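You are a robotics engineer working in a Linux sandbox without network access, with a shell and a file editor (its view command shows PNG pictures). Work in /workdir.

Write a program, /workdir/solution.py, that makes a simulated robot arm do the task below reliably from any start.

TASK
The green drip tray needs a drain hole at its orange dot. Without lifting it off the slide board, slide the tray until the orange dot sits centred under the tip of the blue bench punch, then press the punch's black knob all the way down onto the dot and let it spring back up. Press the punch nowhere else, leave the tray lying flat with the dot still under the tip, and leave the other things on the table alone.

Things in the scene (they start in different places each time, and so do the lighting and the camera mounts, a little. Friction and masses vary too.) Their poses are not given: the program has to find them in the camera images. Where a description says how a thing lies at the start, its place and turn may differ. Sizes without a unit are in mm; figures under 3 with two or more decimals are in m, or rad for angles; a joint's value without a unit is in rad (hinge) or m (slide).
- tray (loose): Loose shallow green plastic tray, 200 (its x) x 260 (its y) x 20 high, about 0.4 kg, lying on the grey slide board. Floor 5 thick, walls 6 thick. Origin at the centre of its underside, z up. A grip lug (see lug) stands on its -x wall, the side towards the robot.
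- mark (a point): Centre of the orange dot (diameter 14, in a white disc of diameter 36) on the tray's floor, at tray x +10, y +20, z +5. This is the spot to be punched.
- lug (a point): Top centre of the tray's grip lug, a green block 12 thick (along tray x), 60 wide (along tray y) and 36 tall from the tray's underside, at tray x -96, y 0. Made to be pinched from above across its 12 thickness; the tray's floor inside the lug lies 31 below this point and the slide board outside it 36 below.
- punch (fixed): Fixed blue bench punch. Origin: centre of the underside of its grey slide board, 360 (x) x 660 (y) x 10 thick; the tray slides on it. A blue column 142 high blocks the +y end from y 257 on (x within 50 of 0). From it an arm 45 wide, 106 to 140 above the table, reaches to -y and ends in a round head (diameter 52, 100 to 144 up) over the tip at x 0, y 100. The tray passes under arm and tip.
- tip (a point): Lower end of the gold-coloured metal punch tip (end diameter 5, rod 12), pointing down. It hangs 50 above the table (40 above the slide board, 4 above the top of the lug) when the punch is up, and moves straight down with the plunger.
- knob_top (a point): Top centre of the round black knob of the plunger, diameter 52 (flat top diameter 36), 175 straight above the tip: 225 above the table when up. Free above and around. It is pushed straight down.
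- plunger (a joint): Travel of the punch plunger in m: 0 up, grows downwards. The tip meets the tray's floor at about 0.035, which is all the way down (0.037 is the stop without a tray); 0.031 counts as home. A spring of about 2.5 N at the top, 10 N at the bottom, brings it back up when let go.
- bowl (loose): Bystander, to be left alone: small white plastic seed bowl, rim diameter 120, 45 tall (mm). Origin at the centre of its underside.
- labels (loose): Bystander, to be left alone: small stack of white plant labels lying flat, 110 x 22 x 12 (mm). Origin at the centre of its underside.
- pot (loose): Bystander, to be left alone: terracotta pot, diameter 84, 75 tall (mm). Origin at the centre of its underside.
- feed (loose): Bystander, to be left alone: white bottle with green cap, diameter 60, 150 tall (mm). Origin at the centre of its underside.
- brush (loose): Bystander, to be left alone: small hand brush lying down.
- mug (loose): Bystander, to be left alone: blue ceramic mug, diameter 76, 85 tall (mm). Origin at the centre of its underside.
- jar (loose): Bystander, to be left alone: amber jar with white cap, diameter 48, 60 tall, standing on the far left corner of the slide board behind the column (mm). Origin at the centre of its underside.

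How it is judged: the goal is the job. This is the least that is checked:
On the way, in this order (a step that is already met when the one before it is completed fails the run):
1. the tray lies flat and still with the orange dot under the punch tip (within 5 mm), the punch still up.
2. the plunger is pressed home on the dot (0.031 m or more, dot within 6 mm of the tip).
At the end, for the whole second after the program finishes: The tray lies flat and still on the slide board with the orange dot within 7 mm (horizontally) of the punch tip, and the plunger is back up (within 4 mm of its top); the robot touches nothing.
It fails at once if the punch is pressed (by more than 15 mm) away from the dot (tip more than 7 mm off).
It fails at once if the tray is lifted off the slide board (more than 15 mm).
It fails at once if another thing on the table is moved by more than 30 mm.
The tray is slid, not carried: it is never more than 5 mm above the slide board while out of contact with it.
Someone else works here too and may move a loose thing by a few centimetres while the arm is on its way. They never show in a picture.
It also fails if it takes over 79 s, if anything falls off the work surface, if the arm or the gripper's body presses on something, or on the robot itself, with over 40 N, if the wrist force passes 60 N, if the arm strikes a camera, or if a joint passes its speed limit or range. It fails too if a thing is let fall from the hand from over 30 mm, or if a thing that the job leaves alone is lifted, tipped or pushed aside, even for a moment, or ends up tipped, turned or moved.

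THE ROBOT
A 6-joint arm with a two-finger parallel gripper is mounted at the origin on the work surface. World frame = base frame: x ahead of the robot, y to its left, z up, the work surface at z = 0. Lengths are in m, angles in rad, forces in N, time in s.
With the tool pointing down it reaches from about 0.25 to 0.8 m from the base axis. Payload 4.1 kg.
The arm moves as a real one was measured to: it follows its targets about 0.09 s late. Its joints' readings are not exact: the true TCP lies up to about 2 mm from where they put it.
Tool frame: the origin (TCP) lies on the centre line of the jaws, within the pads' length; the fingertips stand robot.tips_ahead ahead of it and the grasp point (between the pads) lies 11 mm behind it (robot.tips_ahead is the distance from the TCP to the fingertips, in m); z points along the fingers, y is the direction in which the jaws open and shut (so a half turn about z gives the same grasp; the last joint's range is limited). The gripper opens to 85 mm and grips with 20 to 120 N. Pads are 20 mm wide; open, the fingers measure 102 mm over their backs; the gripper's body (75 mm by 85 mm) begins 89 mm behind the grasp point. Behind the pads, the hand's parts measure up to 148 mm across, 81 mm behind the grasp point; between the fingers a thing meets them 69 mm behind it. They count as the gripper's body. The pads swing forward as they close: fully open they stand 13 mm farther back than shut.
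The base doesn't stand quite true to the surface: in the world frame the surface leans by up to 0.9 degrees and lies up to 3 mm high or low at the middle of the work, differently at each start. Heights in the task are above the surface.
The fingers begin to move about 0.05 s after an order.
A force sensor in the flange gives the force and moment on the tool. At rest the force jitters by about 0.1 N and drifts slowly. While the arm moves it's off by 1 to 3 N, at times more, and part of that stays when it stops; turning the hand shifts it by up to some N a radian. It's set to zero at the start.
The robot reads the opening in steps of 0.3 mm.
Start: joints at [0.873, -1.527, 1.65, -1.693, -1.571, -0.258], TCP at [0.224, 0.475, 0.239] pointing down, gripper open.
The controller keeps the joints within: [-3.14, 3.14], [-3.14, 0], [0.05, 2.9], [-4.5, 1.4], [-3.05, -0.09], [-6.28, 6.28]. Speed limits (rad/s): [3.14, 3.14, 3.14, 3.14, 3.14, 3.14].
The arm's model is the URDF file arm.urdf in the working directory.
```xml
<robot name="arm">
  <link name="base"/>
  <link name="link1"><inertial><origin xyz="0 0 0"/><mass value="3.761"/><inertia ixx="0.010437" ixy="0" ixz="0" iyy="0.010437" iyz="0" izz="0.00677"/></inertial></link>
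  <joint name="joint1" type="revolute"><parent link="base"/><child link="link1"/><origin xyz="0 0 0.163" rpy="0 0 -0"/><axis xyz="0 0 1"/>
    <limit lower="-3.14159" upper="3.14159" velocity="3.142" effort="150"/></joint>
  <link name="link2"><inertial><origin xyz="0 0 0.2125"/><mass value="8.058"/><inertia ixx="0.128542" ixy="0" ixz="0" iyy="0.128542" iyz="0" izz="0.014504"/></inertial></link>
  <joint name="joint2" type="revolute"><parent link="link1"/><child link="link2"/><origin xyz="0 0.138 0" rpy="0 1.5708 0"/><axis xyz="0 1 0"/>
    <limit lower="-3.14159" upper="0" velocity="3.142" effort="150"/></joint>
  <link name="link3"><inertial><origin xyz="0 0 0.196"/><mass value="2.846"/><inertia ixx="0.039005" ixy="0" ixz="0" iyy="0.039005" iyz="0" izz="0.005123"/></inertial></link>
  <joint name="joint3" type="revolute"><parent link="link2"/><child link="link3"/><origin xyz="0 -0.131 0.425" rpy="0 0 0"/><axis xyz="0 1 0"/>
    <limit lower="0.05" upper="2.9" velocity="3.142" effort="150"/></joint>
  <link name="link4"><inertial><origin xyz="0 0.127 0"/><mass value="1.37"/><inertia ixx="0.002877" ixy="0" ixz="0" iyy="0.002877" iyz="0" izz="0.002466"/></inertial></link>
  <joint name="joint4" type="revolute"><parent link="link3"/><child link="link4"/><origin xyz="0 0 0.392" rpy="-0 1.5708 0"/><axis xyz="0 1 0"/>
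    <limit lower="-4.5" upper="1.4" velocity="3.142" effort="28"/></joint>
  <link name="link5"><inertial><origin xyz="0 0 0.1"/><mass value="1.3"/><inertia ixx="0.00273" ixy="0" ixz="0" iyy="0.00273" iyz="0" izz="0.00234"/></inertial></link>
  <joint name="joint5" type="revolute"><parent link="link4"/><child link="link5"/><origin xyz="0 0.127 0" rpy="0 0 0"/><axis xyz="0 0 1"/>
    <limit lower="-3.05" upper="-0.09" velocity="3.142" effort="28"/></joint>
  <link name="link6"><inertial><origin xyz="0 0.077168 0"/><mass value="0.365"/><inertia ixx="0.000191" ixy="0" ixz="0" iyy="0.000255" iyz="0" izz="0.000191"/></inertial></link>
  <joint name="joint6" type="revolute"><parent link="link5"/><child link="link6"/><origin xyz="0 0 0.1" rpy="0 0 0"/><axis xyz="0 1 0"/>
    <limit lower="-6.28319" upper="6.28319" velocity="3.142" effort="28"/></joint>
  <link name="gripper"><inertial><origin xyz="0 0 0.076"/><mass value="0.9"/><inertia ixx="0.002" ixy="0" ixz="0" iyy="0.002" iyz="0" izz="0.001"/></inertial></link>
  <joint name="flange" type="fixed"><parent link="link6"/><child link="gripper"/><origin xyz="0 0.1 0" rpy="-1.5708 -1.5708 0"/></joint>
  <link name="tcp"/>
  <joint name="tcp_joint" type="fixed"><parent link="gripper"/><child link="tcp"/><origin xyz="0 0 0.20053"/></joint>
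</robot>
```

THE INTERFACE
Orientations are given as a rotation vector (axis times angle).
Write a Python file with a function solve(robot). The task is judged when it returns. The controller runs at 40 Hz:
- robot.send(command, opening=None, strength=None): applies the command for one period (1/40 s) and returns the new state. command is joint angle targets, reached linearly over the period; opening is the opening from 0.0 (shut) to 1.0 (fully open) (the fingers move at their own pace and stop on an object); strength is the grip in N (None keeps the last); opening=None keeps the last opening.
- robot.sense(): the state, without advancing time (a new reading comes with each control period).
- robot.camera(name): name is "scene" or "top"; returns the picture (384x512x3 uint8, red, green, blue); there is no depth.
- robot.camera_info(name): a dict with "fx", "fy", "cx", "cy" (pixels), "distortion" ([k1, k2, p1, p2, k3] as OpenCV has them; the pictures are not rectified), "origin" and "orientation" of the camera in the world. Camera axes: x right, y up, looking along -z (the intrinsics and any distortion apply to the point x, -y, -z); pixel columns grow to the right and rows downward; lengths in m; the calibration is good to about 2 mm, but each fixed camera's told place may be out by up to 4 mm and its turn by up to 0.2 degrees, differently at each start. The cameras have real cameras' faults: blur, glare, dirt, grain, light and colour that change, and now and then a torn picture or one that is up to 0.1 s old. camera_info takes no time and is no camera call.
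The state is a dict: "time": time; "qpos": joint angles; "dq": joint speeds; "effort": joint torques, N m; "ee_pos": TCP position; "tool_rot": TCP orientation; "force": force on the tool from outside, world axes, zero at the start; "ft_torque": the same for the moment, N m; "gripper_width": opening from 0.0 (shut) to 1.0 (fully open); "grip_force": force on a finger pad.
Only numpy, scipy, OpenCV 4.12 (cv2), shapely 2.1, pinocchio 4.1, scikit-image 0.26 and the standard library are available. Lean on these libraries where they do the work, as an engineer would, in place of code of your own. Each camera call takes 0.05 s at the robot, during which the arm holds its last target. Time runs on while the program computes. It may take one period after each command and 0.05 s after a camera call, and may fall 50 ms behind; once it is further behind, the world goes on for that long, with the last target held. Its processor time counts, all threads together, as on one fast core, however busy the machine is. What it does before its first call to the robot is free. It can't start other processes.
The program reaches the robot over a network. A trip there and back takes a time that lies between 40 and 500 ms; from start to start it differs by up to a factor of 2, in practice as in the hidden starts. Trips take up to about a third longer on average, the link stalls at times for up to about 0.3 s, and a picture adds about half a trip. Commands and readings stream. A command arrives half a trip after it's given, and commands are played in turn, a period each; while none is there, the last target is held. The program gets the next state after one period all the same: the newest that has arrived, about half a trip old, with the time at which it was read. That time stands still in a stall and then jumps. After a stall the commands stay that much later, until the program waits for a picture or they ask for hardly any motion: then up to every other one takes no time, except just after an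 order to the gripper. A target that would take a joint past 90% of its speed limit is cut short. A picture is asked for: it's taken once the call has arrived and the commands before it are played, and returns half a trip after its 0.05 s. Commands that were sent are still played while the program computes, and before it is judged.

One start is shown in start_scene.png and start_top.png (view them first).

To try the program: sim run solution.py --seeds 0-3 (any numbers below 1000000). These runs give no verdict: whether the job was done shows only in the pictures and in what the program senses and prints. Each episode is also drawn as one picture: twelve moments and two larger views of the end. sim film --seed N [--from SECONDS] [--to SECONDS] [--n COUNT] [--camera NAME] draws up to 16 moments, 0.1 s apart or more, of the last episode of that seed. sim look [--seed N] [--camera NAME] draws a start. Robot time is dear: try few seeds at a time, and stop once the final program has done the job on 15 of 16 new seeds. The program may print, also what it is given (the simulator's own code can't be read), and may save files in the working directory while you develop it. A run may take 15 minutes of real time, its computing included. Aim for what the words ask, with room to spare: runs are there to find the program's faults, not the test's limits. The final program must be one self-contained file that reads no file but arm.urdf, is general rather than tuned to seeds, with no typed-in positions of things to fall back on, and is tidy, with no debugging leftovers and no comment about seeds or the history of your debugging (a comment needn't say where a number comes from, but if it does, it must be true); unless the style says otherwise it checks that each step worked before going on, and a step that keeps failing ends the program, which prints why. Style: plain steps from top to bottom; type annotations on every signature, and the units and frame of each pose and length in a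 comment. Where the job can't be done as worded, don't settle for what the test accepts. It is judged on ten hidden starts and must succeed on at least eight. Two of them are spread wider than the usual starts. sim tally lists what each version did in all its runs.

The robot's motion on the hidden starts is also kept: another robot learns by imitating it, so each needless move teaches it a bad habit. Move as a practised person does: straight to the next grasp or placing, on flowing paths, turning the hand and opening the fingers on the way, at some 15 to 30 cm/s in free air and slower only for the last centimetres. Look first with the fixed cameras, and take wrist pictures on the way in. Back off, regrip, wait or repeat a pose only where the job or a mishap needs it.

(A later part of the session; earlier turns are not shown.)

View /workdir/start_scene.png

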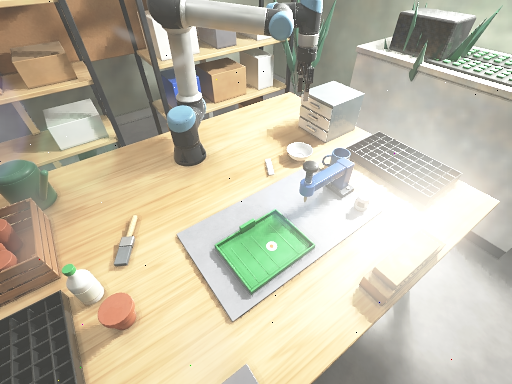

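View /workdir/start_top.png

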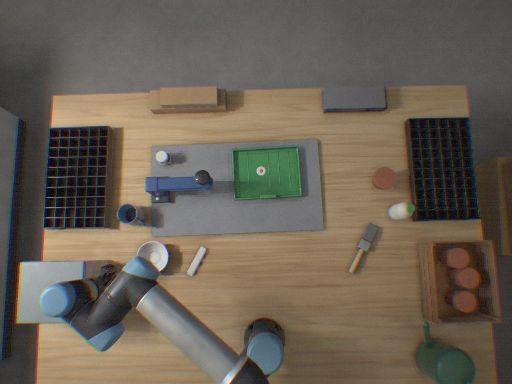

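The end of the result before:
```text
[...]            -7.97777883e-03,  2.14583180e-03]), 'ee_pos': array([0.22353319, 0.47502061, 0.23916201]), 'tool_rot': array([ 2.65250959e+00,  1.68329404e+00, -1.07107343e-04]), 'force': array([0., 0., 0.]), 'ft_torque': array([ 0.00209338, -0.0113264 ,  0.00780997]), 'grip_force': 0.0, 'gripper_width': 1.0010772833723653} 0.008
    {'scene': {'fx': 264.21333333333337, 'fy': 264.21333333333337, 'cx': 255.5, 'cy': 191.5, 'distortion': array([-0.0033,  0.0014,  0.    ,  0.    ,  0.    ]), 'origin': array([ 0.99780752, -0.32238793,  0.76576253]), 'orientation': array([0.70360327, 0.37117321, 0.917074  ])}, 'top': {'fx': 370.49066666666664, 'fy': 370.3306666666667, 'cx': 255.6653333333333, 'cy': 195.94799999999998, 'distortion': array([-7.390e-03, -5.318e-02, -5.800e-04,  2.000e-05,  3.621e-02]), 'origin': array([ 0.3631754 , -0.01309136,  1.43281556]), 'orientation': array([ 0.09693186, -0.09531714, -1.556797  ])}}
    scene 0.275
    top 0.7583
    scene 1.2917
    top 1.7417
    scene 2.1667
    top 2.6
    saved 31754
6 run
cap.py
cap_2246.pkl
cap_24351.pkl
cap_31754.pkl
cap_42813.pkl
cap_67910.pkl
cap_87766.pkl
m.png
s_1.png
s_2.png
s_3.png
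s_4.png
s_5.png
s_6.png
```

```bash
cd /workdir/dev; i=1; for k in 87766 67910 24351 42813 2246 31754; do mv cap_$k.pkl c$i.pkl; i=$((i+1)); done
python3 -c "
import cv2,numpy as np,pickle
rows=[]
for s in (1,2,6):
    d=pickle.load(open(f'c{s}.pkl','rb'))
    a=d['scene'][0][...,::-1]; b=d['top'][0][...,::-1]
    rows.append(np.hstack([cv2.resize(a[150:310,180:380],None,fx=4,fy=4,interpolation=cv2.INTER_CUBIC),cv2.resize(b[105:265,150:350],None,fx=4,fy=4,interpolation=cv2.INTER_CUBIC)]))
cv2.imwrite('m.png',np.vstack(rows))"
```

View /workdir/dev/m.png

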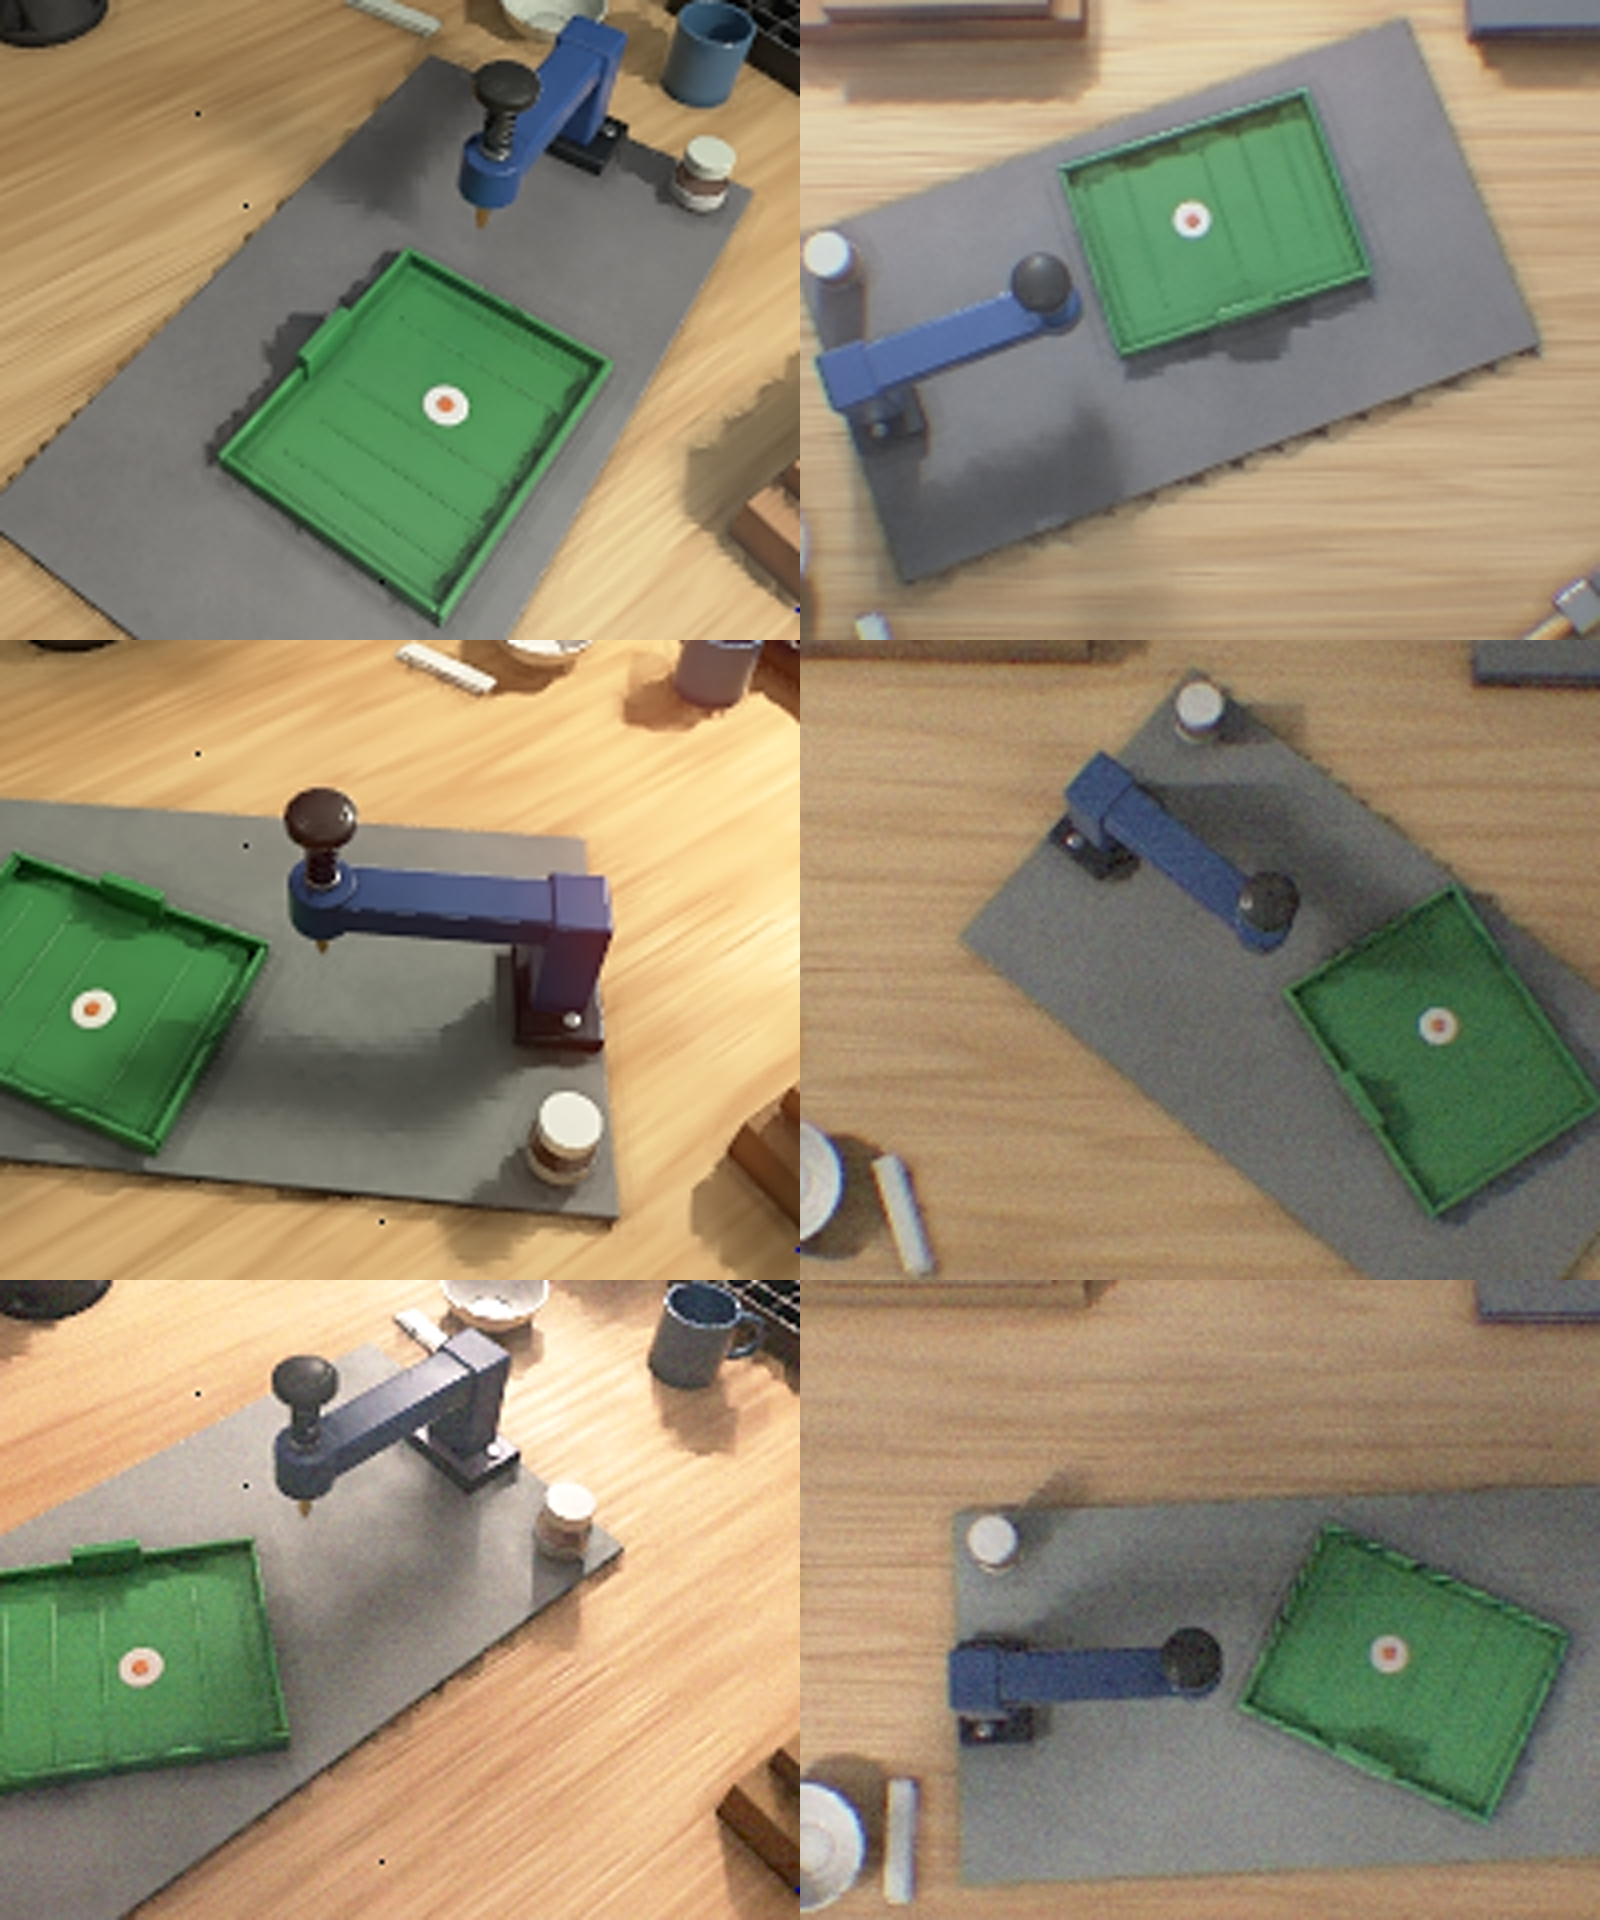

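```bash
cd /workdir; mkdir -p dev/look; for s in $(seq 100 139); do for c in scene top; do f=$(sim look --seed $s --camera $c | awk '{print $2}'); mv $f dev/look/${c}_$s.png; done; done
python3 -c "
import cv2,numpy as np
for c,(y,x) in (('scene',(130,110)),('top',(70,110))):
  I=[cv2.imread(f'dev/look/{c}_{i}.png')[y:y+230,x:x+310] for i in range(100,140)]
  cv2.imwrite(f'dev/m_{c}.png',np.vstack([np.hstack(I[i:i+5]) for i in range(0,40,5)]))"
```

View /workdir/dev/m_scene.png

View /workdir/dev/m_top.png

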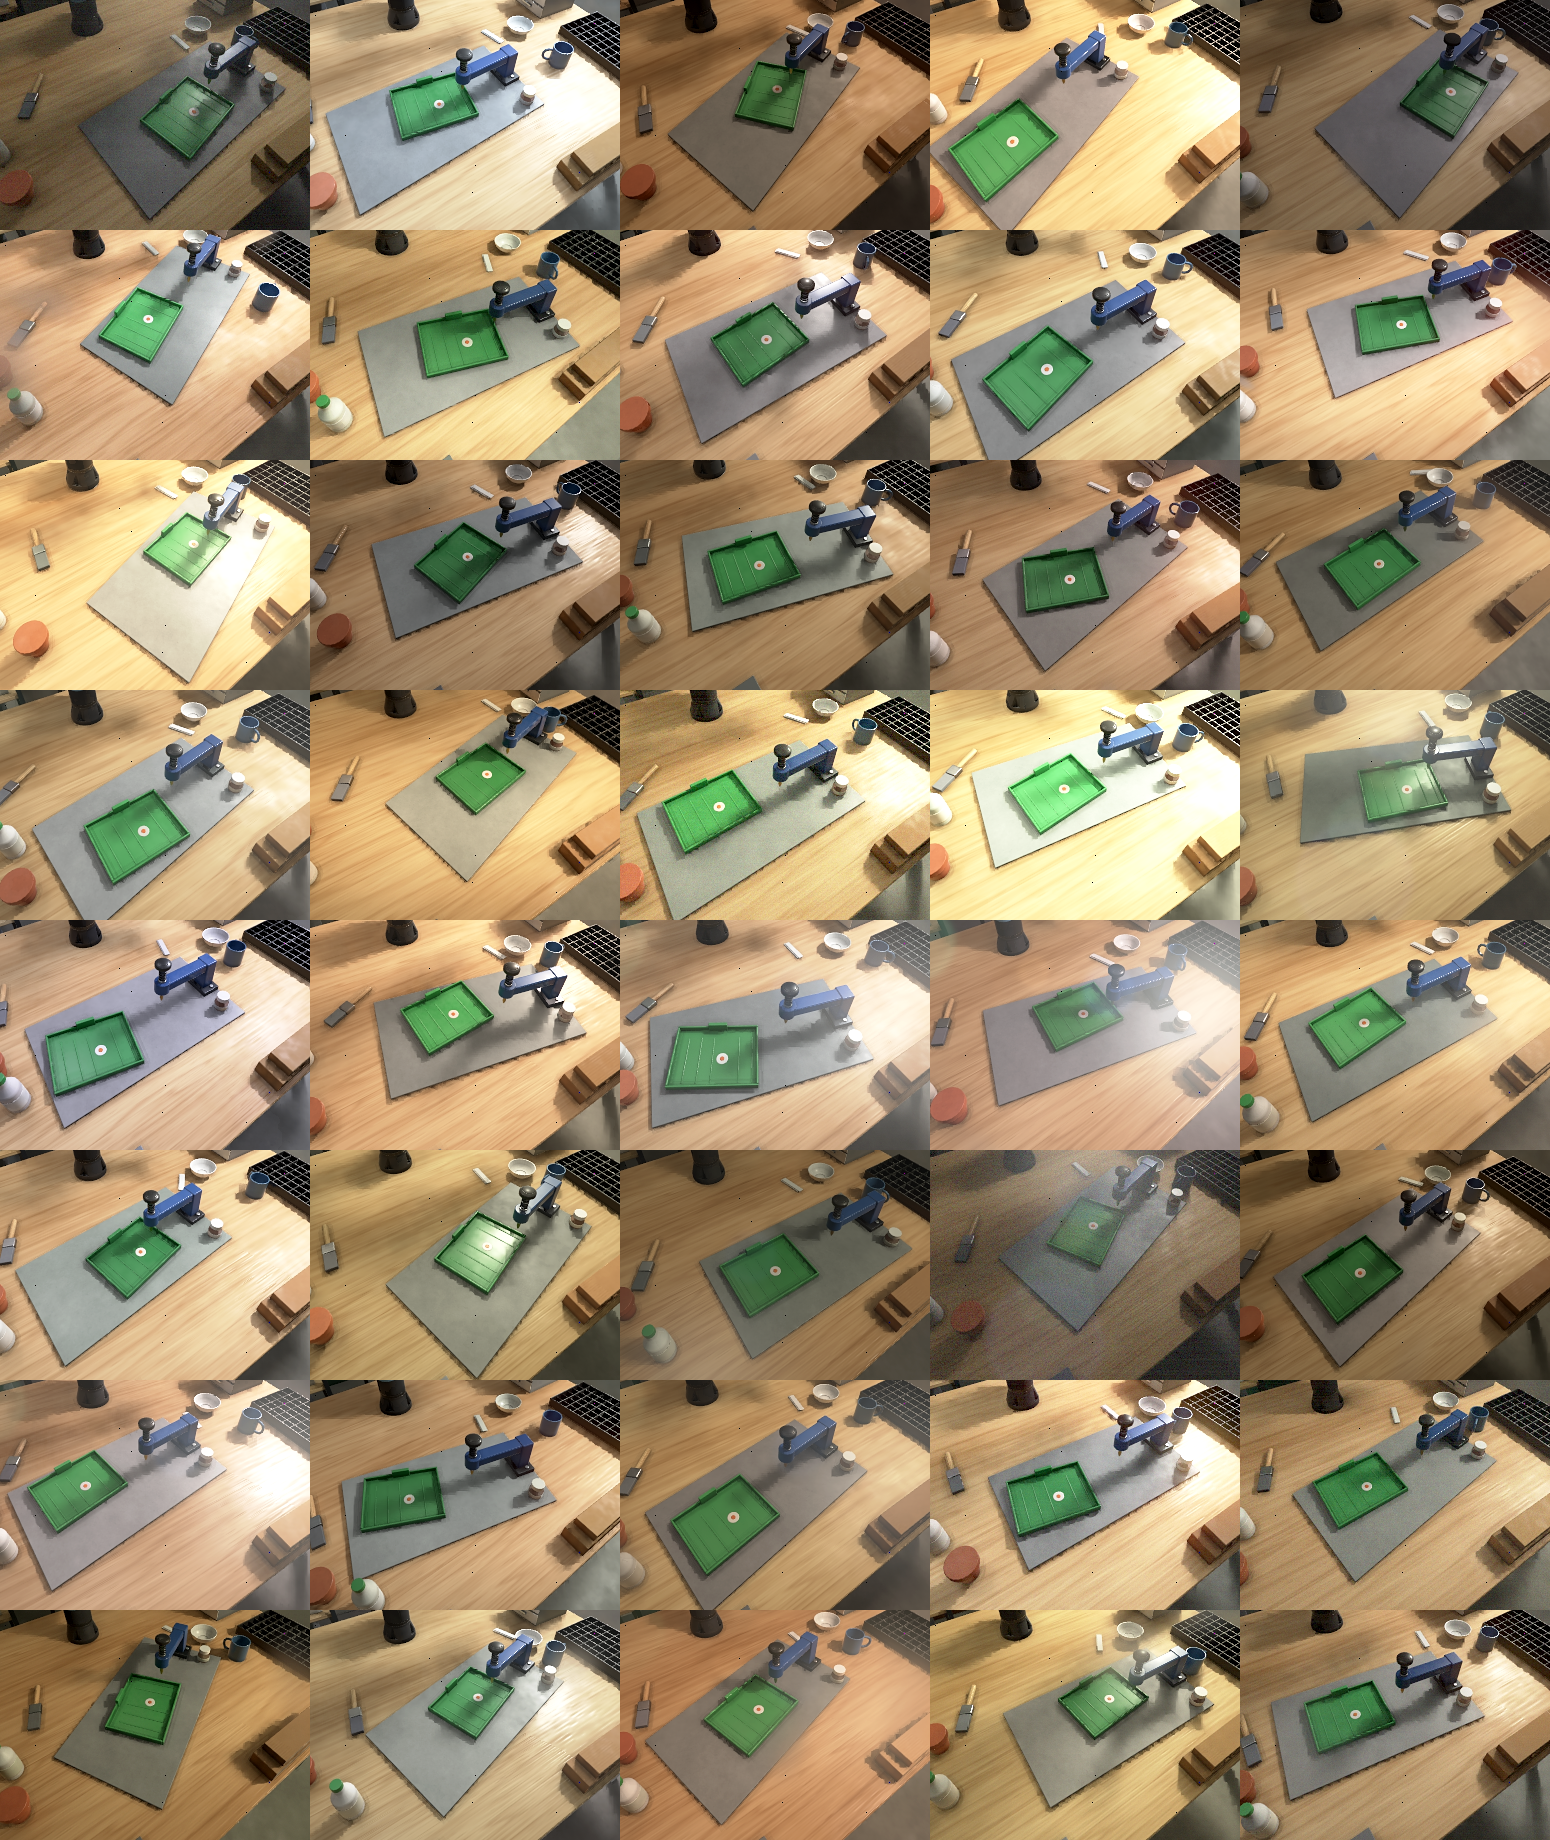

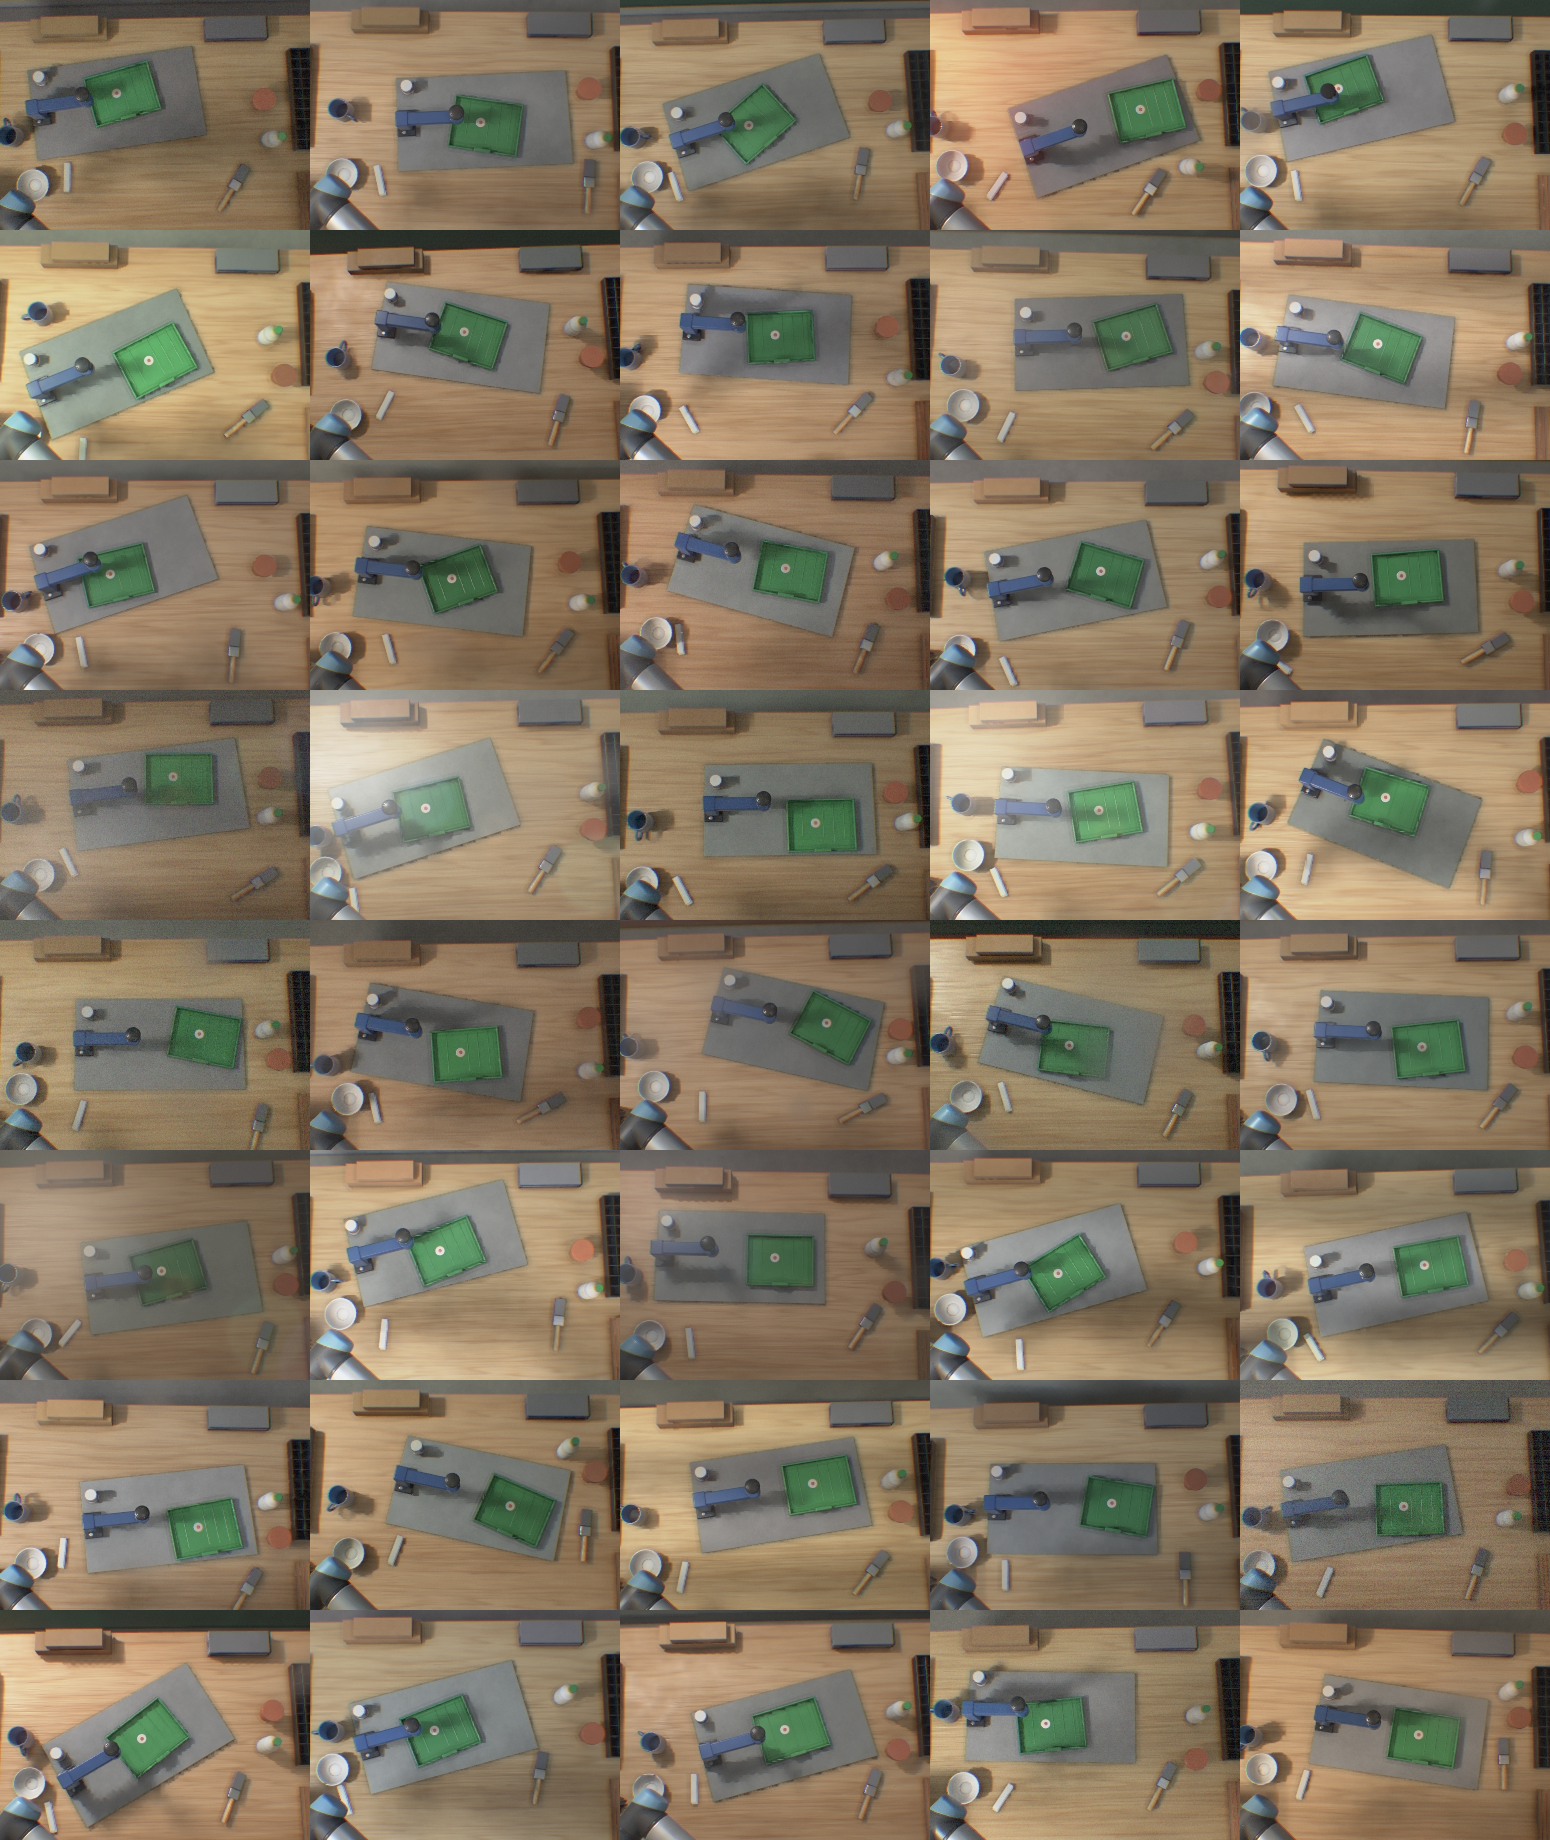

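```bash
cd /workdir/dev; python3 -c "
import cv2,numpy as np,pickle
Z=lambda a,f:cv2.resize(a,None,fx=f,fy=f,interpolation=cv2.INTER_CUBIC)
r=[]
for s,(x,y) in ((1,(305,185)),(2,(260,205)),(6,(256,190))):
    d=pickle.load(open(f'c{s}.pkl','rb')); a=np.mean(d['scene'],0)[...,::-1]
    r.append(Z(a[y-28:y+28,x-22:x+22],12))
    for c in ('scene','top'):
        print(s,c,[np.round(cv2.phaseCorrelate(d[c][0][...,1].astype('f4'),d[c][i][...,1].astype('f4'))[0],2) for i in (1,2)],[i.mean().round(1) for i in d[c]])
cv2.imwrite('m.png',np.hstack(r))
rows=[]
for c,s in (('scene',110),('scene',118),('scene',128),('scene',126),('top',116),('top',125)):
    a=cv2.GaussianBlur(cv2.imread(f'look/{c}_{s}.png').astype('f4'),(0,0),0.7); y=130 if c=='scene' else 70; a=a[y:y+230,110:420]
    B,G,R=cv2.split(a)
    g=lambda v:cv2.cvtColor(np.clip(v,0,255).astype('u1'),cv2.COLOR_GRAY2BGR)
    rows.append(np.hstack([a.astype('u1'),g(60+2*(R-B)),g(60+300*np.log((R+10)/(B+10))),g(100+2*(G-(R+B)/2)),g(100+200*np.log((G+10)/(R+10)))]))
cv2.imwrite('m2.png',np.vstack(rows))
"
```

View /workdir/dev/m.png

View /workdir/dev/m2.png

```text
1 scene [array([-0., -0.]), array([-0.,  0.])] [np.float64(101.2), np.float64(100.4), np.float64(102.1)]
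1 top [array([-0.  , -0.01]), array([0., 0.])] [np.float64(110.6), np.float64(104.5), np.float64(116.2)]
2 scene [array([-0.,  0.]), array([ 0., -0.])] [np.float64(103.6), np.float64(103.8), np.float64(103.3)]
2 top [array([ 0.01, -0.01]), array([ 0.01, -0.01])] [np.float64(91.4), np.float64(91.1), np.float64(90.7)]
6 scene [array([-0.01,  0.  ]), array([-0.02,  0.  ])] [np.float64(112.9), np.float64(112.3), np.float64(112.6)]
6 top [array([-0.01,  0.02]), array([-0.02, -0.01])] [np.float64(111.2), np.float64(107.0), np.float64(107.5)]
[ WARN:0@0.087] global loadsave.cpp:1063 imwrite_ Unsupported depth image for selected encoder is fallbacked to CV_8U.
```

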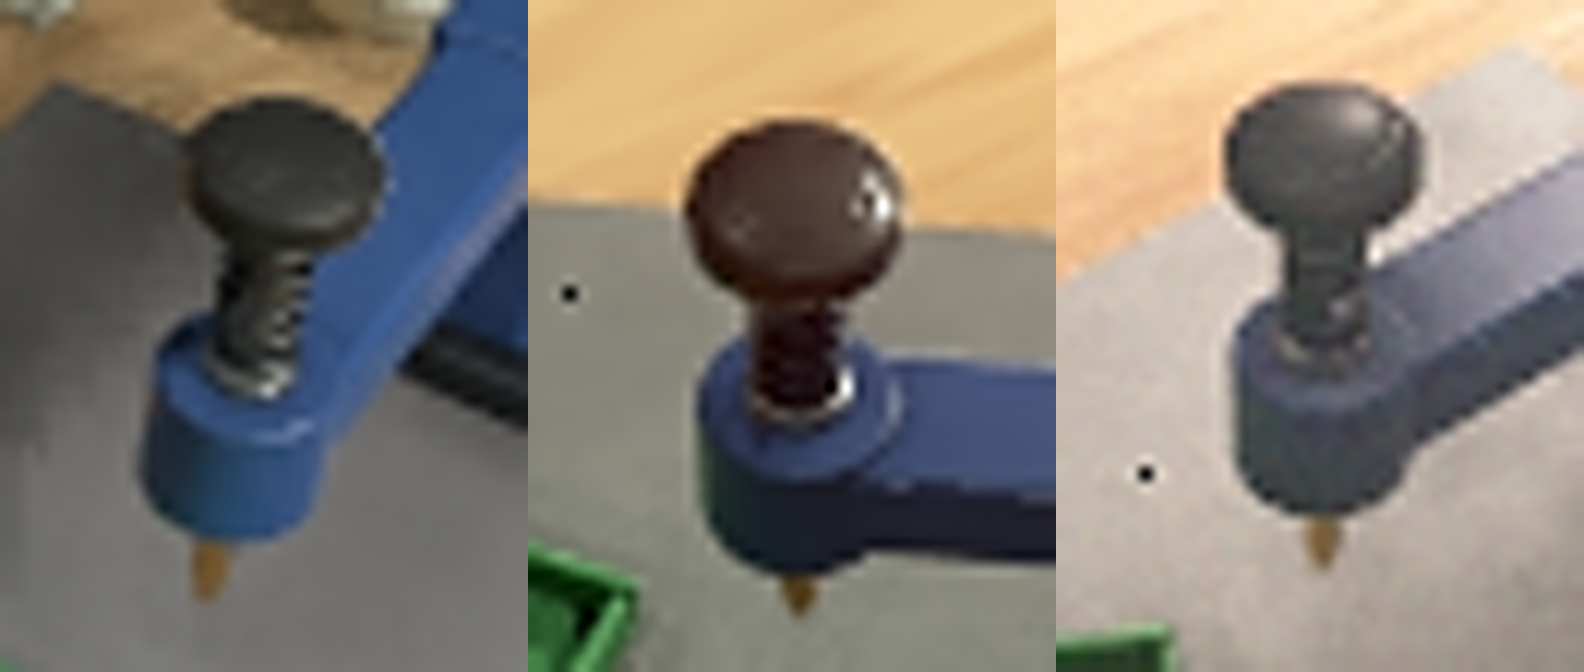

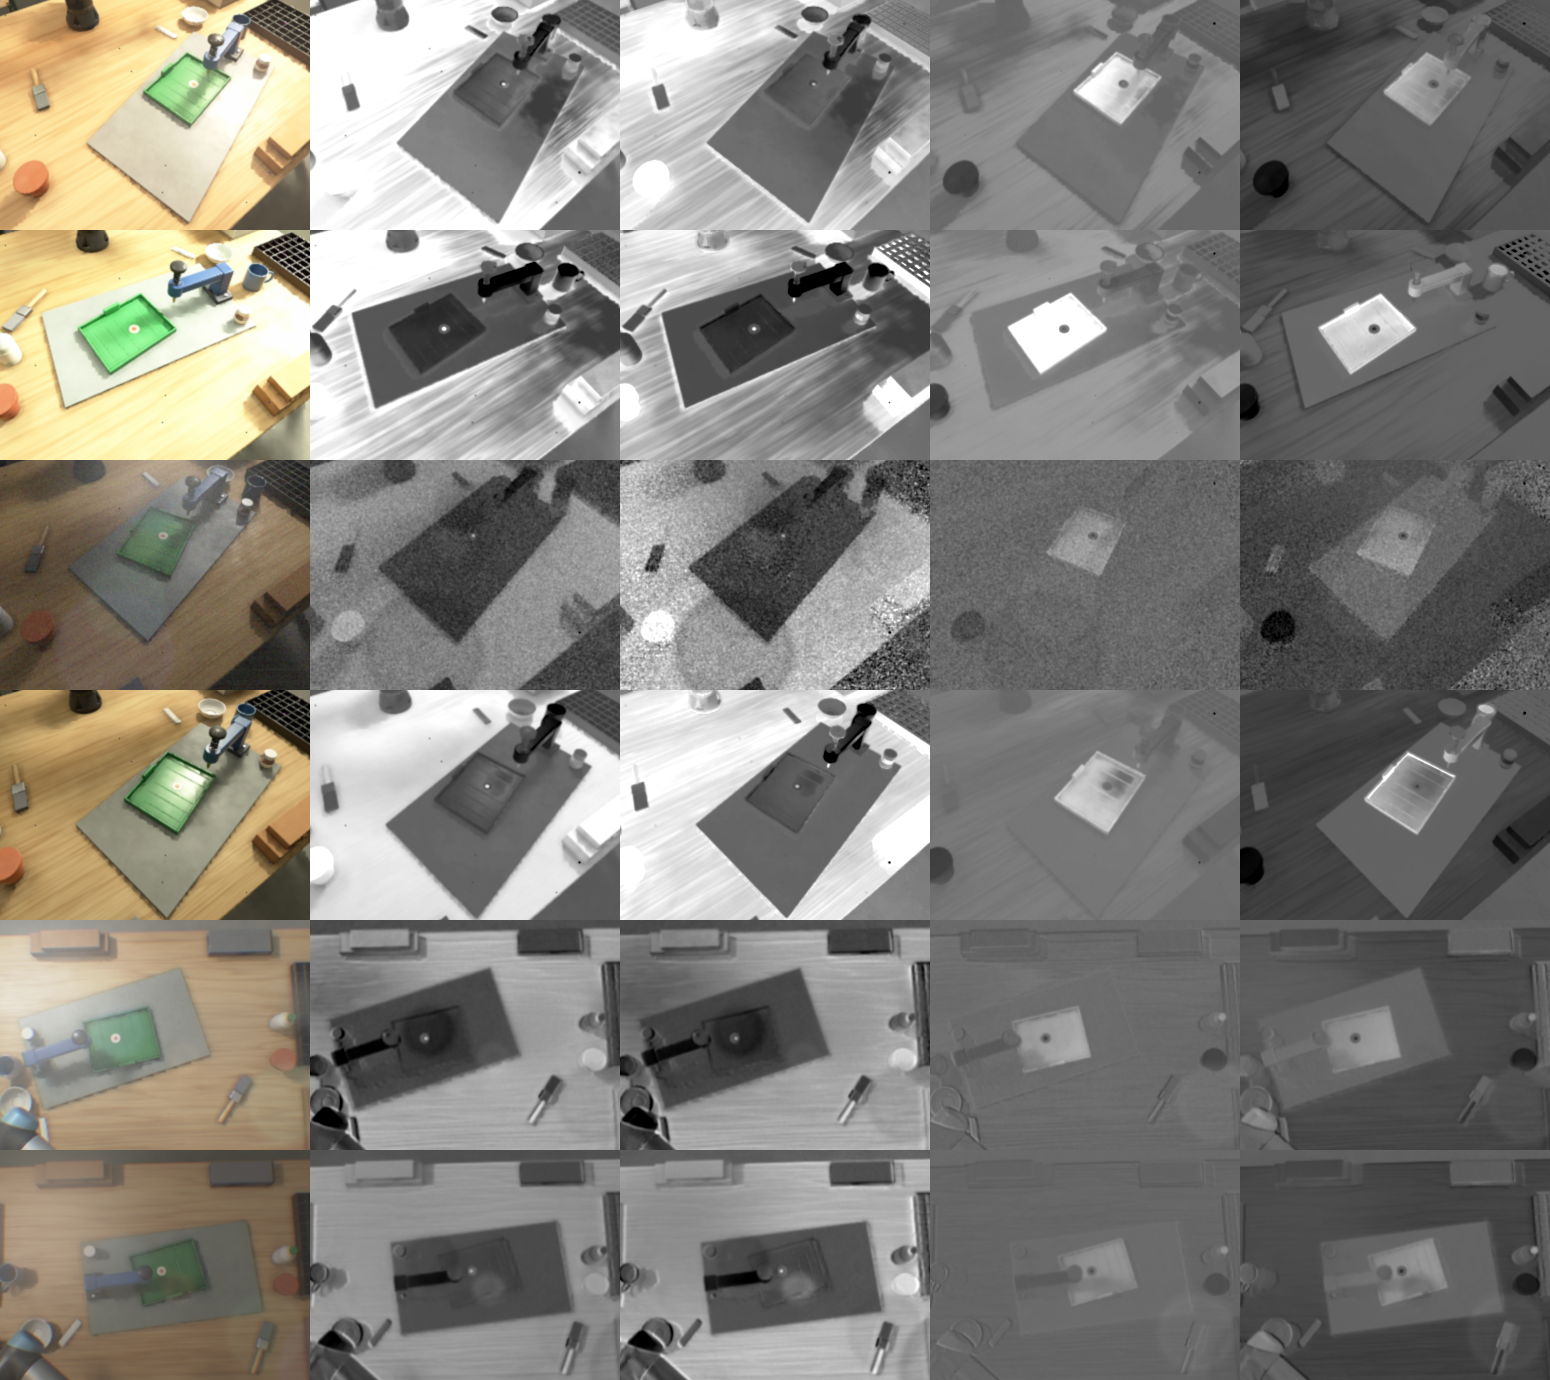

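```bash
cd /workdir/dev; cat > ca.py <<'E'
import cv2,numpy as np
def est(a):
    a=a.astype('f4'); L=np.log(cv2.GaussianBlur(a,(0,0),1.0)+10)
    H=L-cv2.GaussianBlur(L,(0,0),3)
    v,u=np.mgrid[:384,:512].astype('f4'); u-=255.5; v-=191.5
    G=H[...,1]; gx=cv2.Sobel(G,-1,1,0,scale=1/8); gy=cv2.Sobel(G,-1,0,1,scale=1/8)
    out=[]
    for c in (2,0):
        A=np.stack([gx*u+gy*v,gx,gy,G],-1).reshape(-1,4); b=(H[...,c]-G).ravel()
        w=np.ones(len(b))
        for i in range(4):
            x=np.linalg.lstsq(A*w[:,None],b*w,rcond=None)[0]; w=1/np.sqrt(1+((A@x-b)/0.02)**2)
        out+=list(x[:3]*[1000,1,1])
    return np.round(out,2)
for c in('top','scene'):
  for s in range(100,112): print(c,s,est(cv2.imread(f'look/{c}_{s}.png')))
E
python3 ca.py
```

```text
top 100 [-5.04  0.06  0.05  4.89 -0.08  0.  ]
top 101 [-5.58 -0.    0.02  5.24 -0.05  0.02]
top 102 [-5.83  0.    0.08  5.48 -0.07 -0.02]
top 103 [-4.94 -0.13  0.02  5.74 -0.08 -0.  ]
top 104 [-5.24 -0.05  0.03  5.44 -0.03  0.  ]
top 105 [-5.68 -0.01  0.07  5.52 -0.07 -0.  ]
top 106 [-5.34 -0.05  0.04  5.45 -0.03 -0.01]
top 107 [-5.44  0.01  0.03  5.34 -0.05  0.03]
top 108 [-5.49 -0.01  0.05  5.09 -0.08 -0.02]
top 109 [-5.38 -0.02  0.01  5.35 -0.04  0.01]
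top 110 [-5.49  0.    0.03  5.36 -0.08  0.02]
top 111 [-5.48 -0.04  0.03  5.39 -0.03  0.03]
scene 100 [0.19 0.01 0.03 0.11 0.03 0.01]
scene 101 [ 0.04  0.   -0.    0.11  0.   -0.  ]
scene 102 [ 0.11 -0.01 -0.    0.11  0.02  0.03]
scene 103 [ 0.07 -0.02 -0.01  0.1   0.02  0.01]
scene 104 [ 0.13 -0.01  0.    0.1   0.02  0.01]
scene 105 [ 0.1  -0.    0.    0.09  0.01  0.01]
scene 106 [ 0.08 -0.01 -0.    0.04  0.01  0.02]
scene 107 [ 0.15  0.    0.    0.1  -0.    0.01]
scene 108 [ 0.08 -0.   -0.    0.1   0.    0.  ]
scene 109 [ 0.01 -0.02  0.    0.12  0.01  0.01]
scene 110 [ 0.09 -0.01  0.    0.11  0.02  0.01]
scene 111 [ 0.07 -0.01 -0.    0.1   0.01  0.  ]
```

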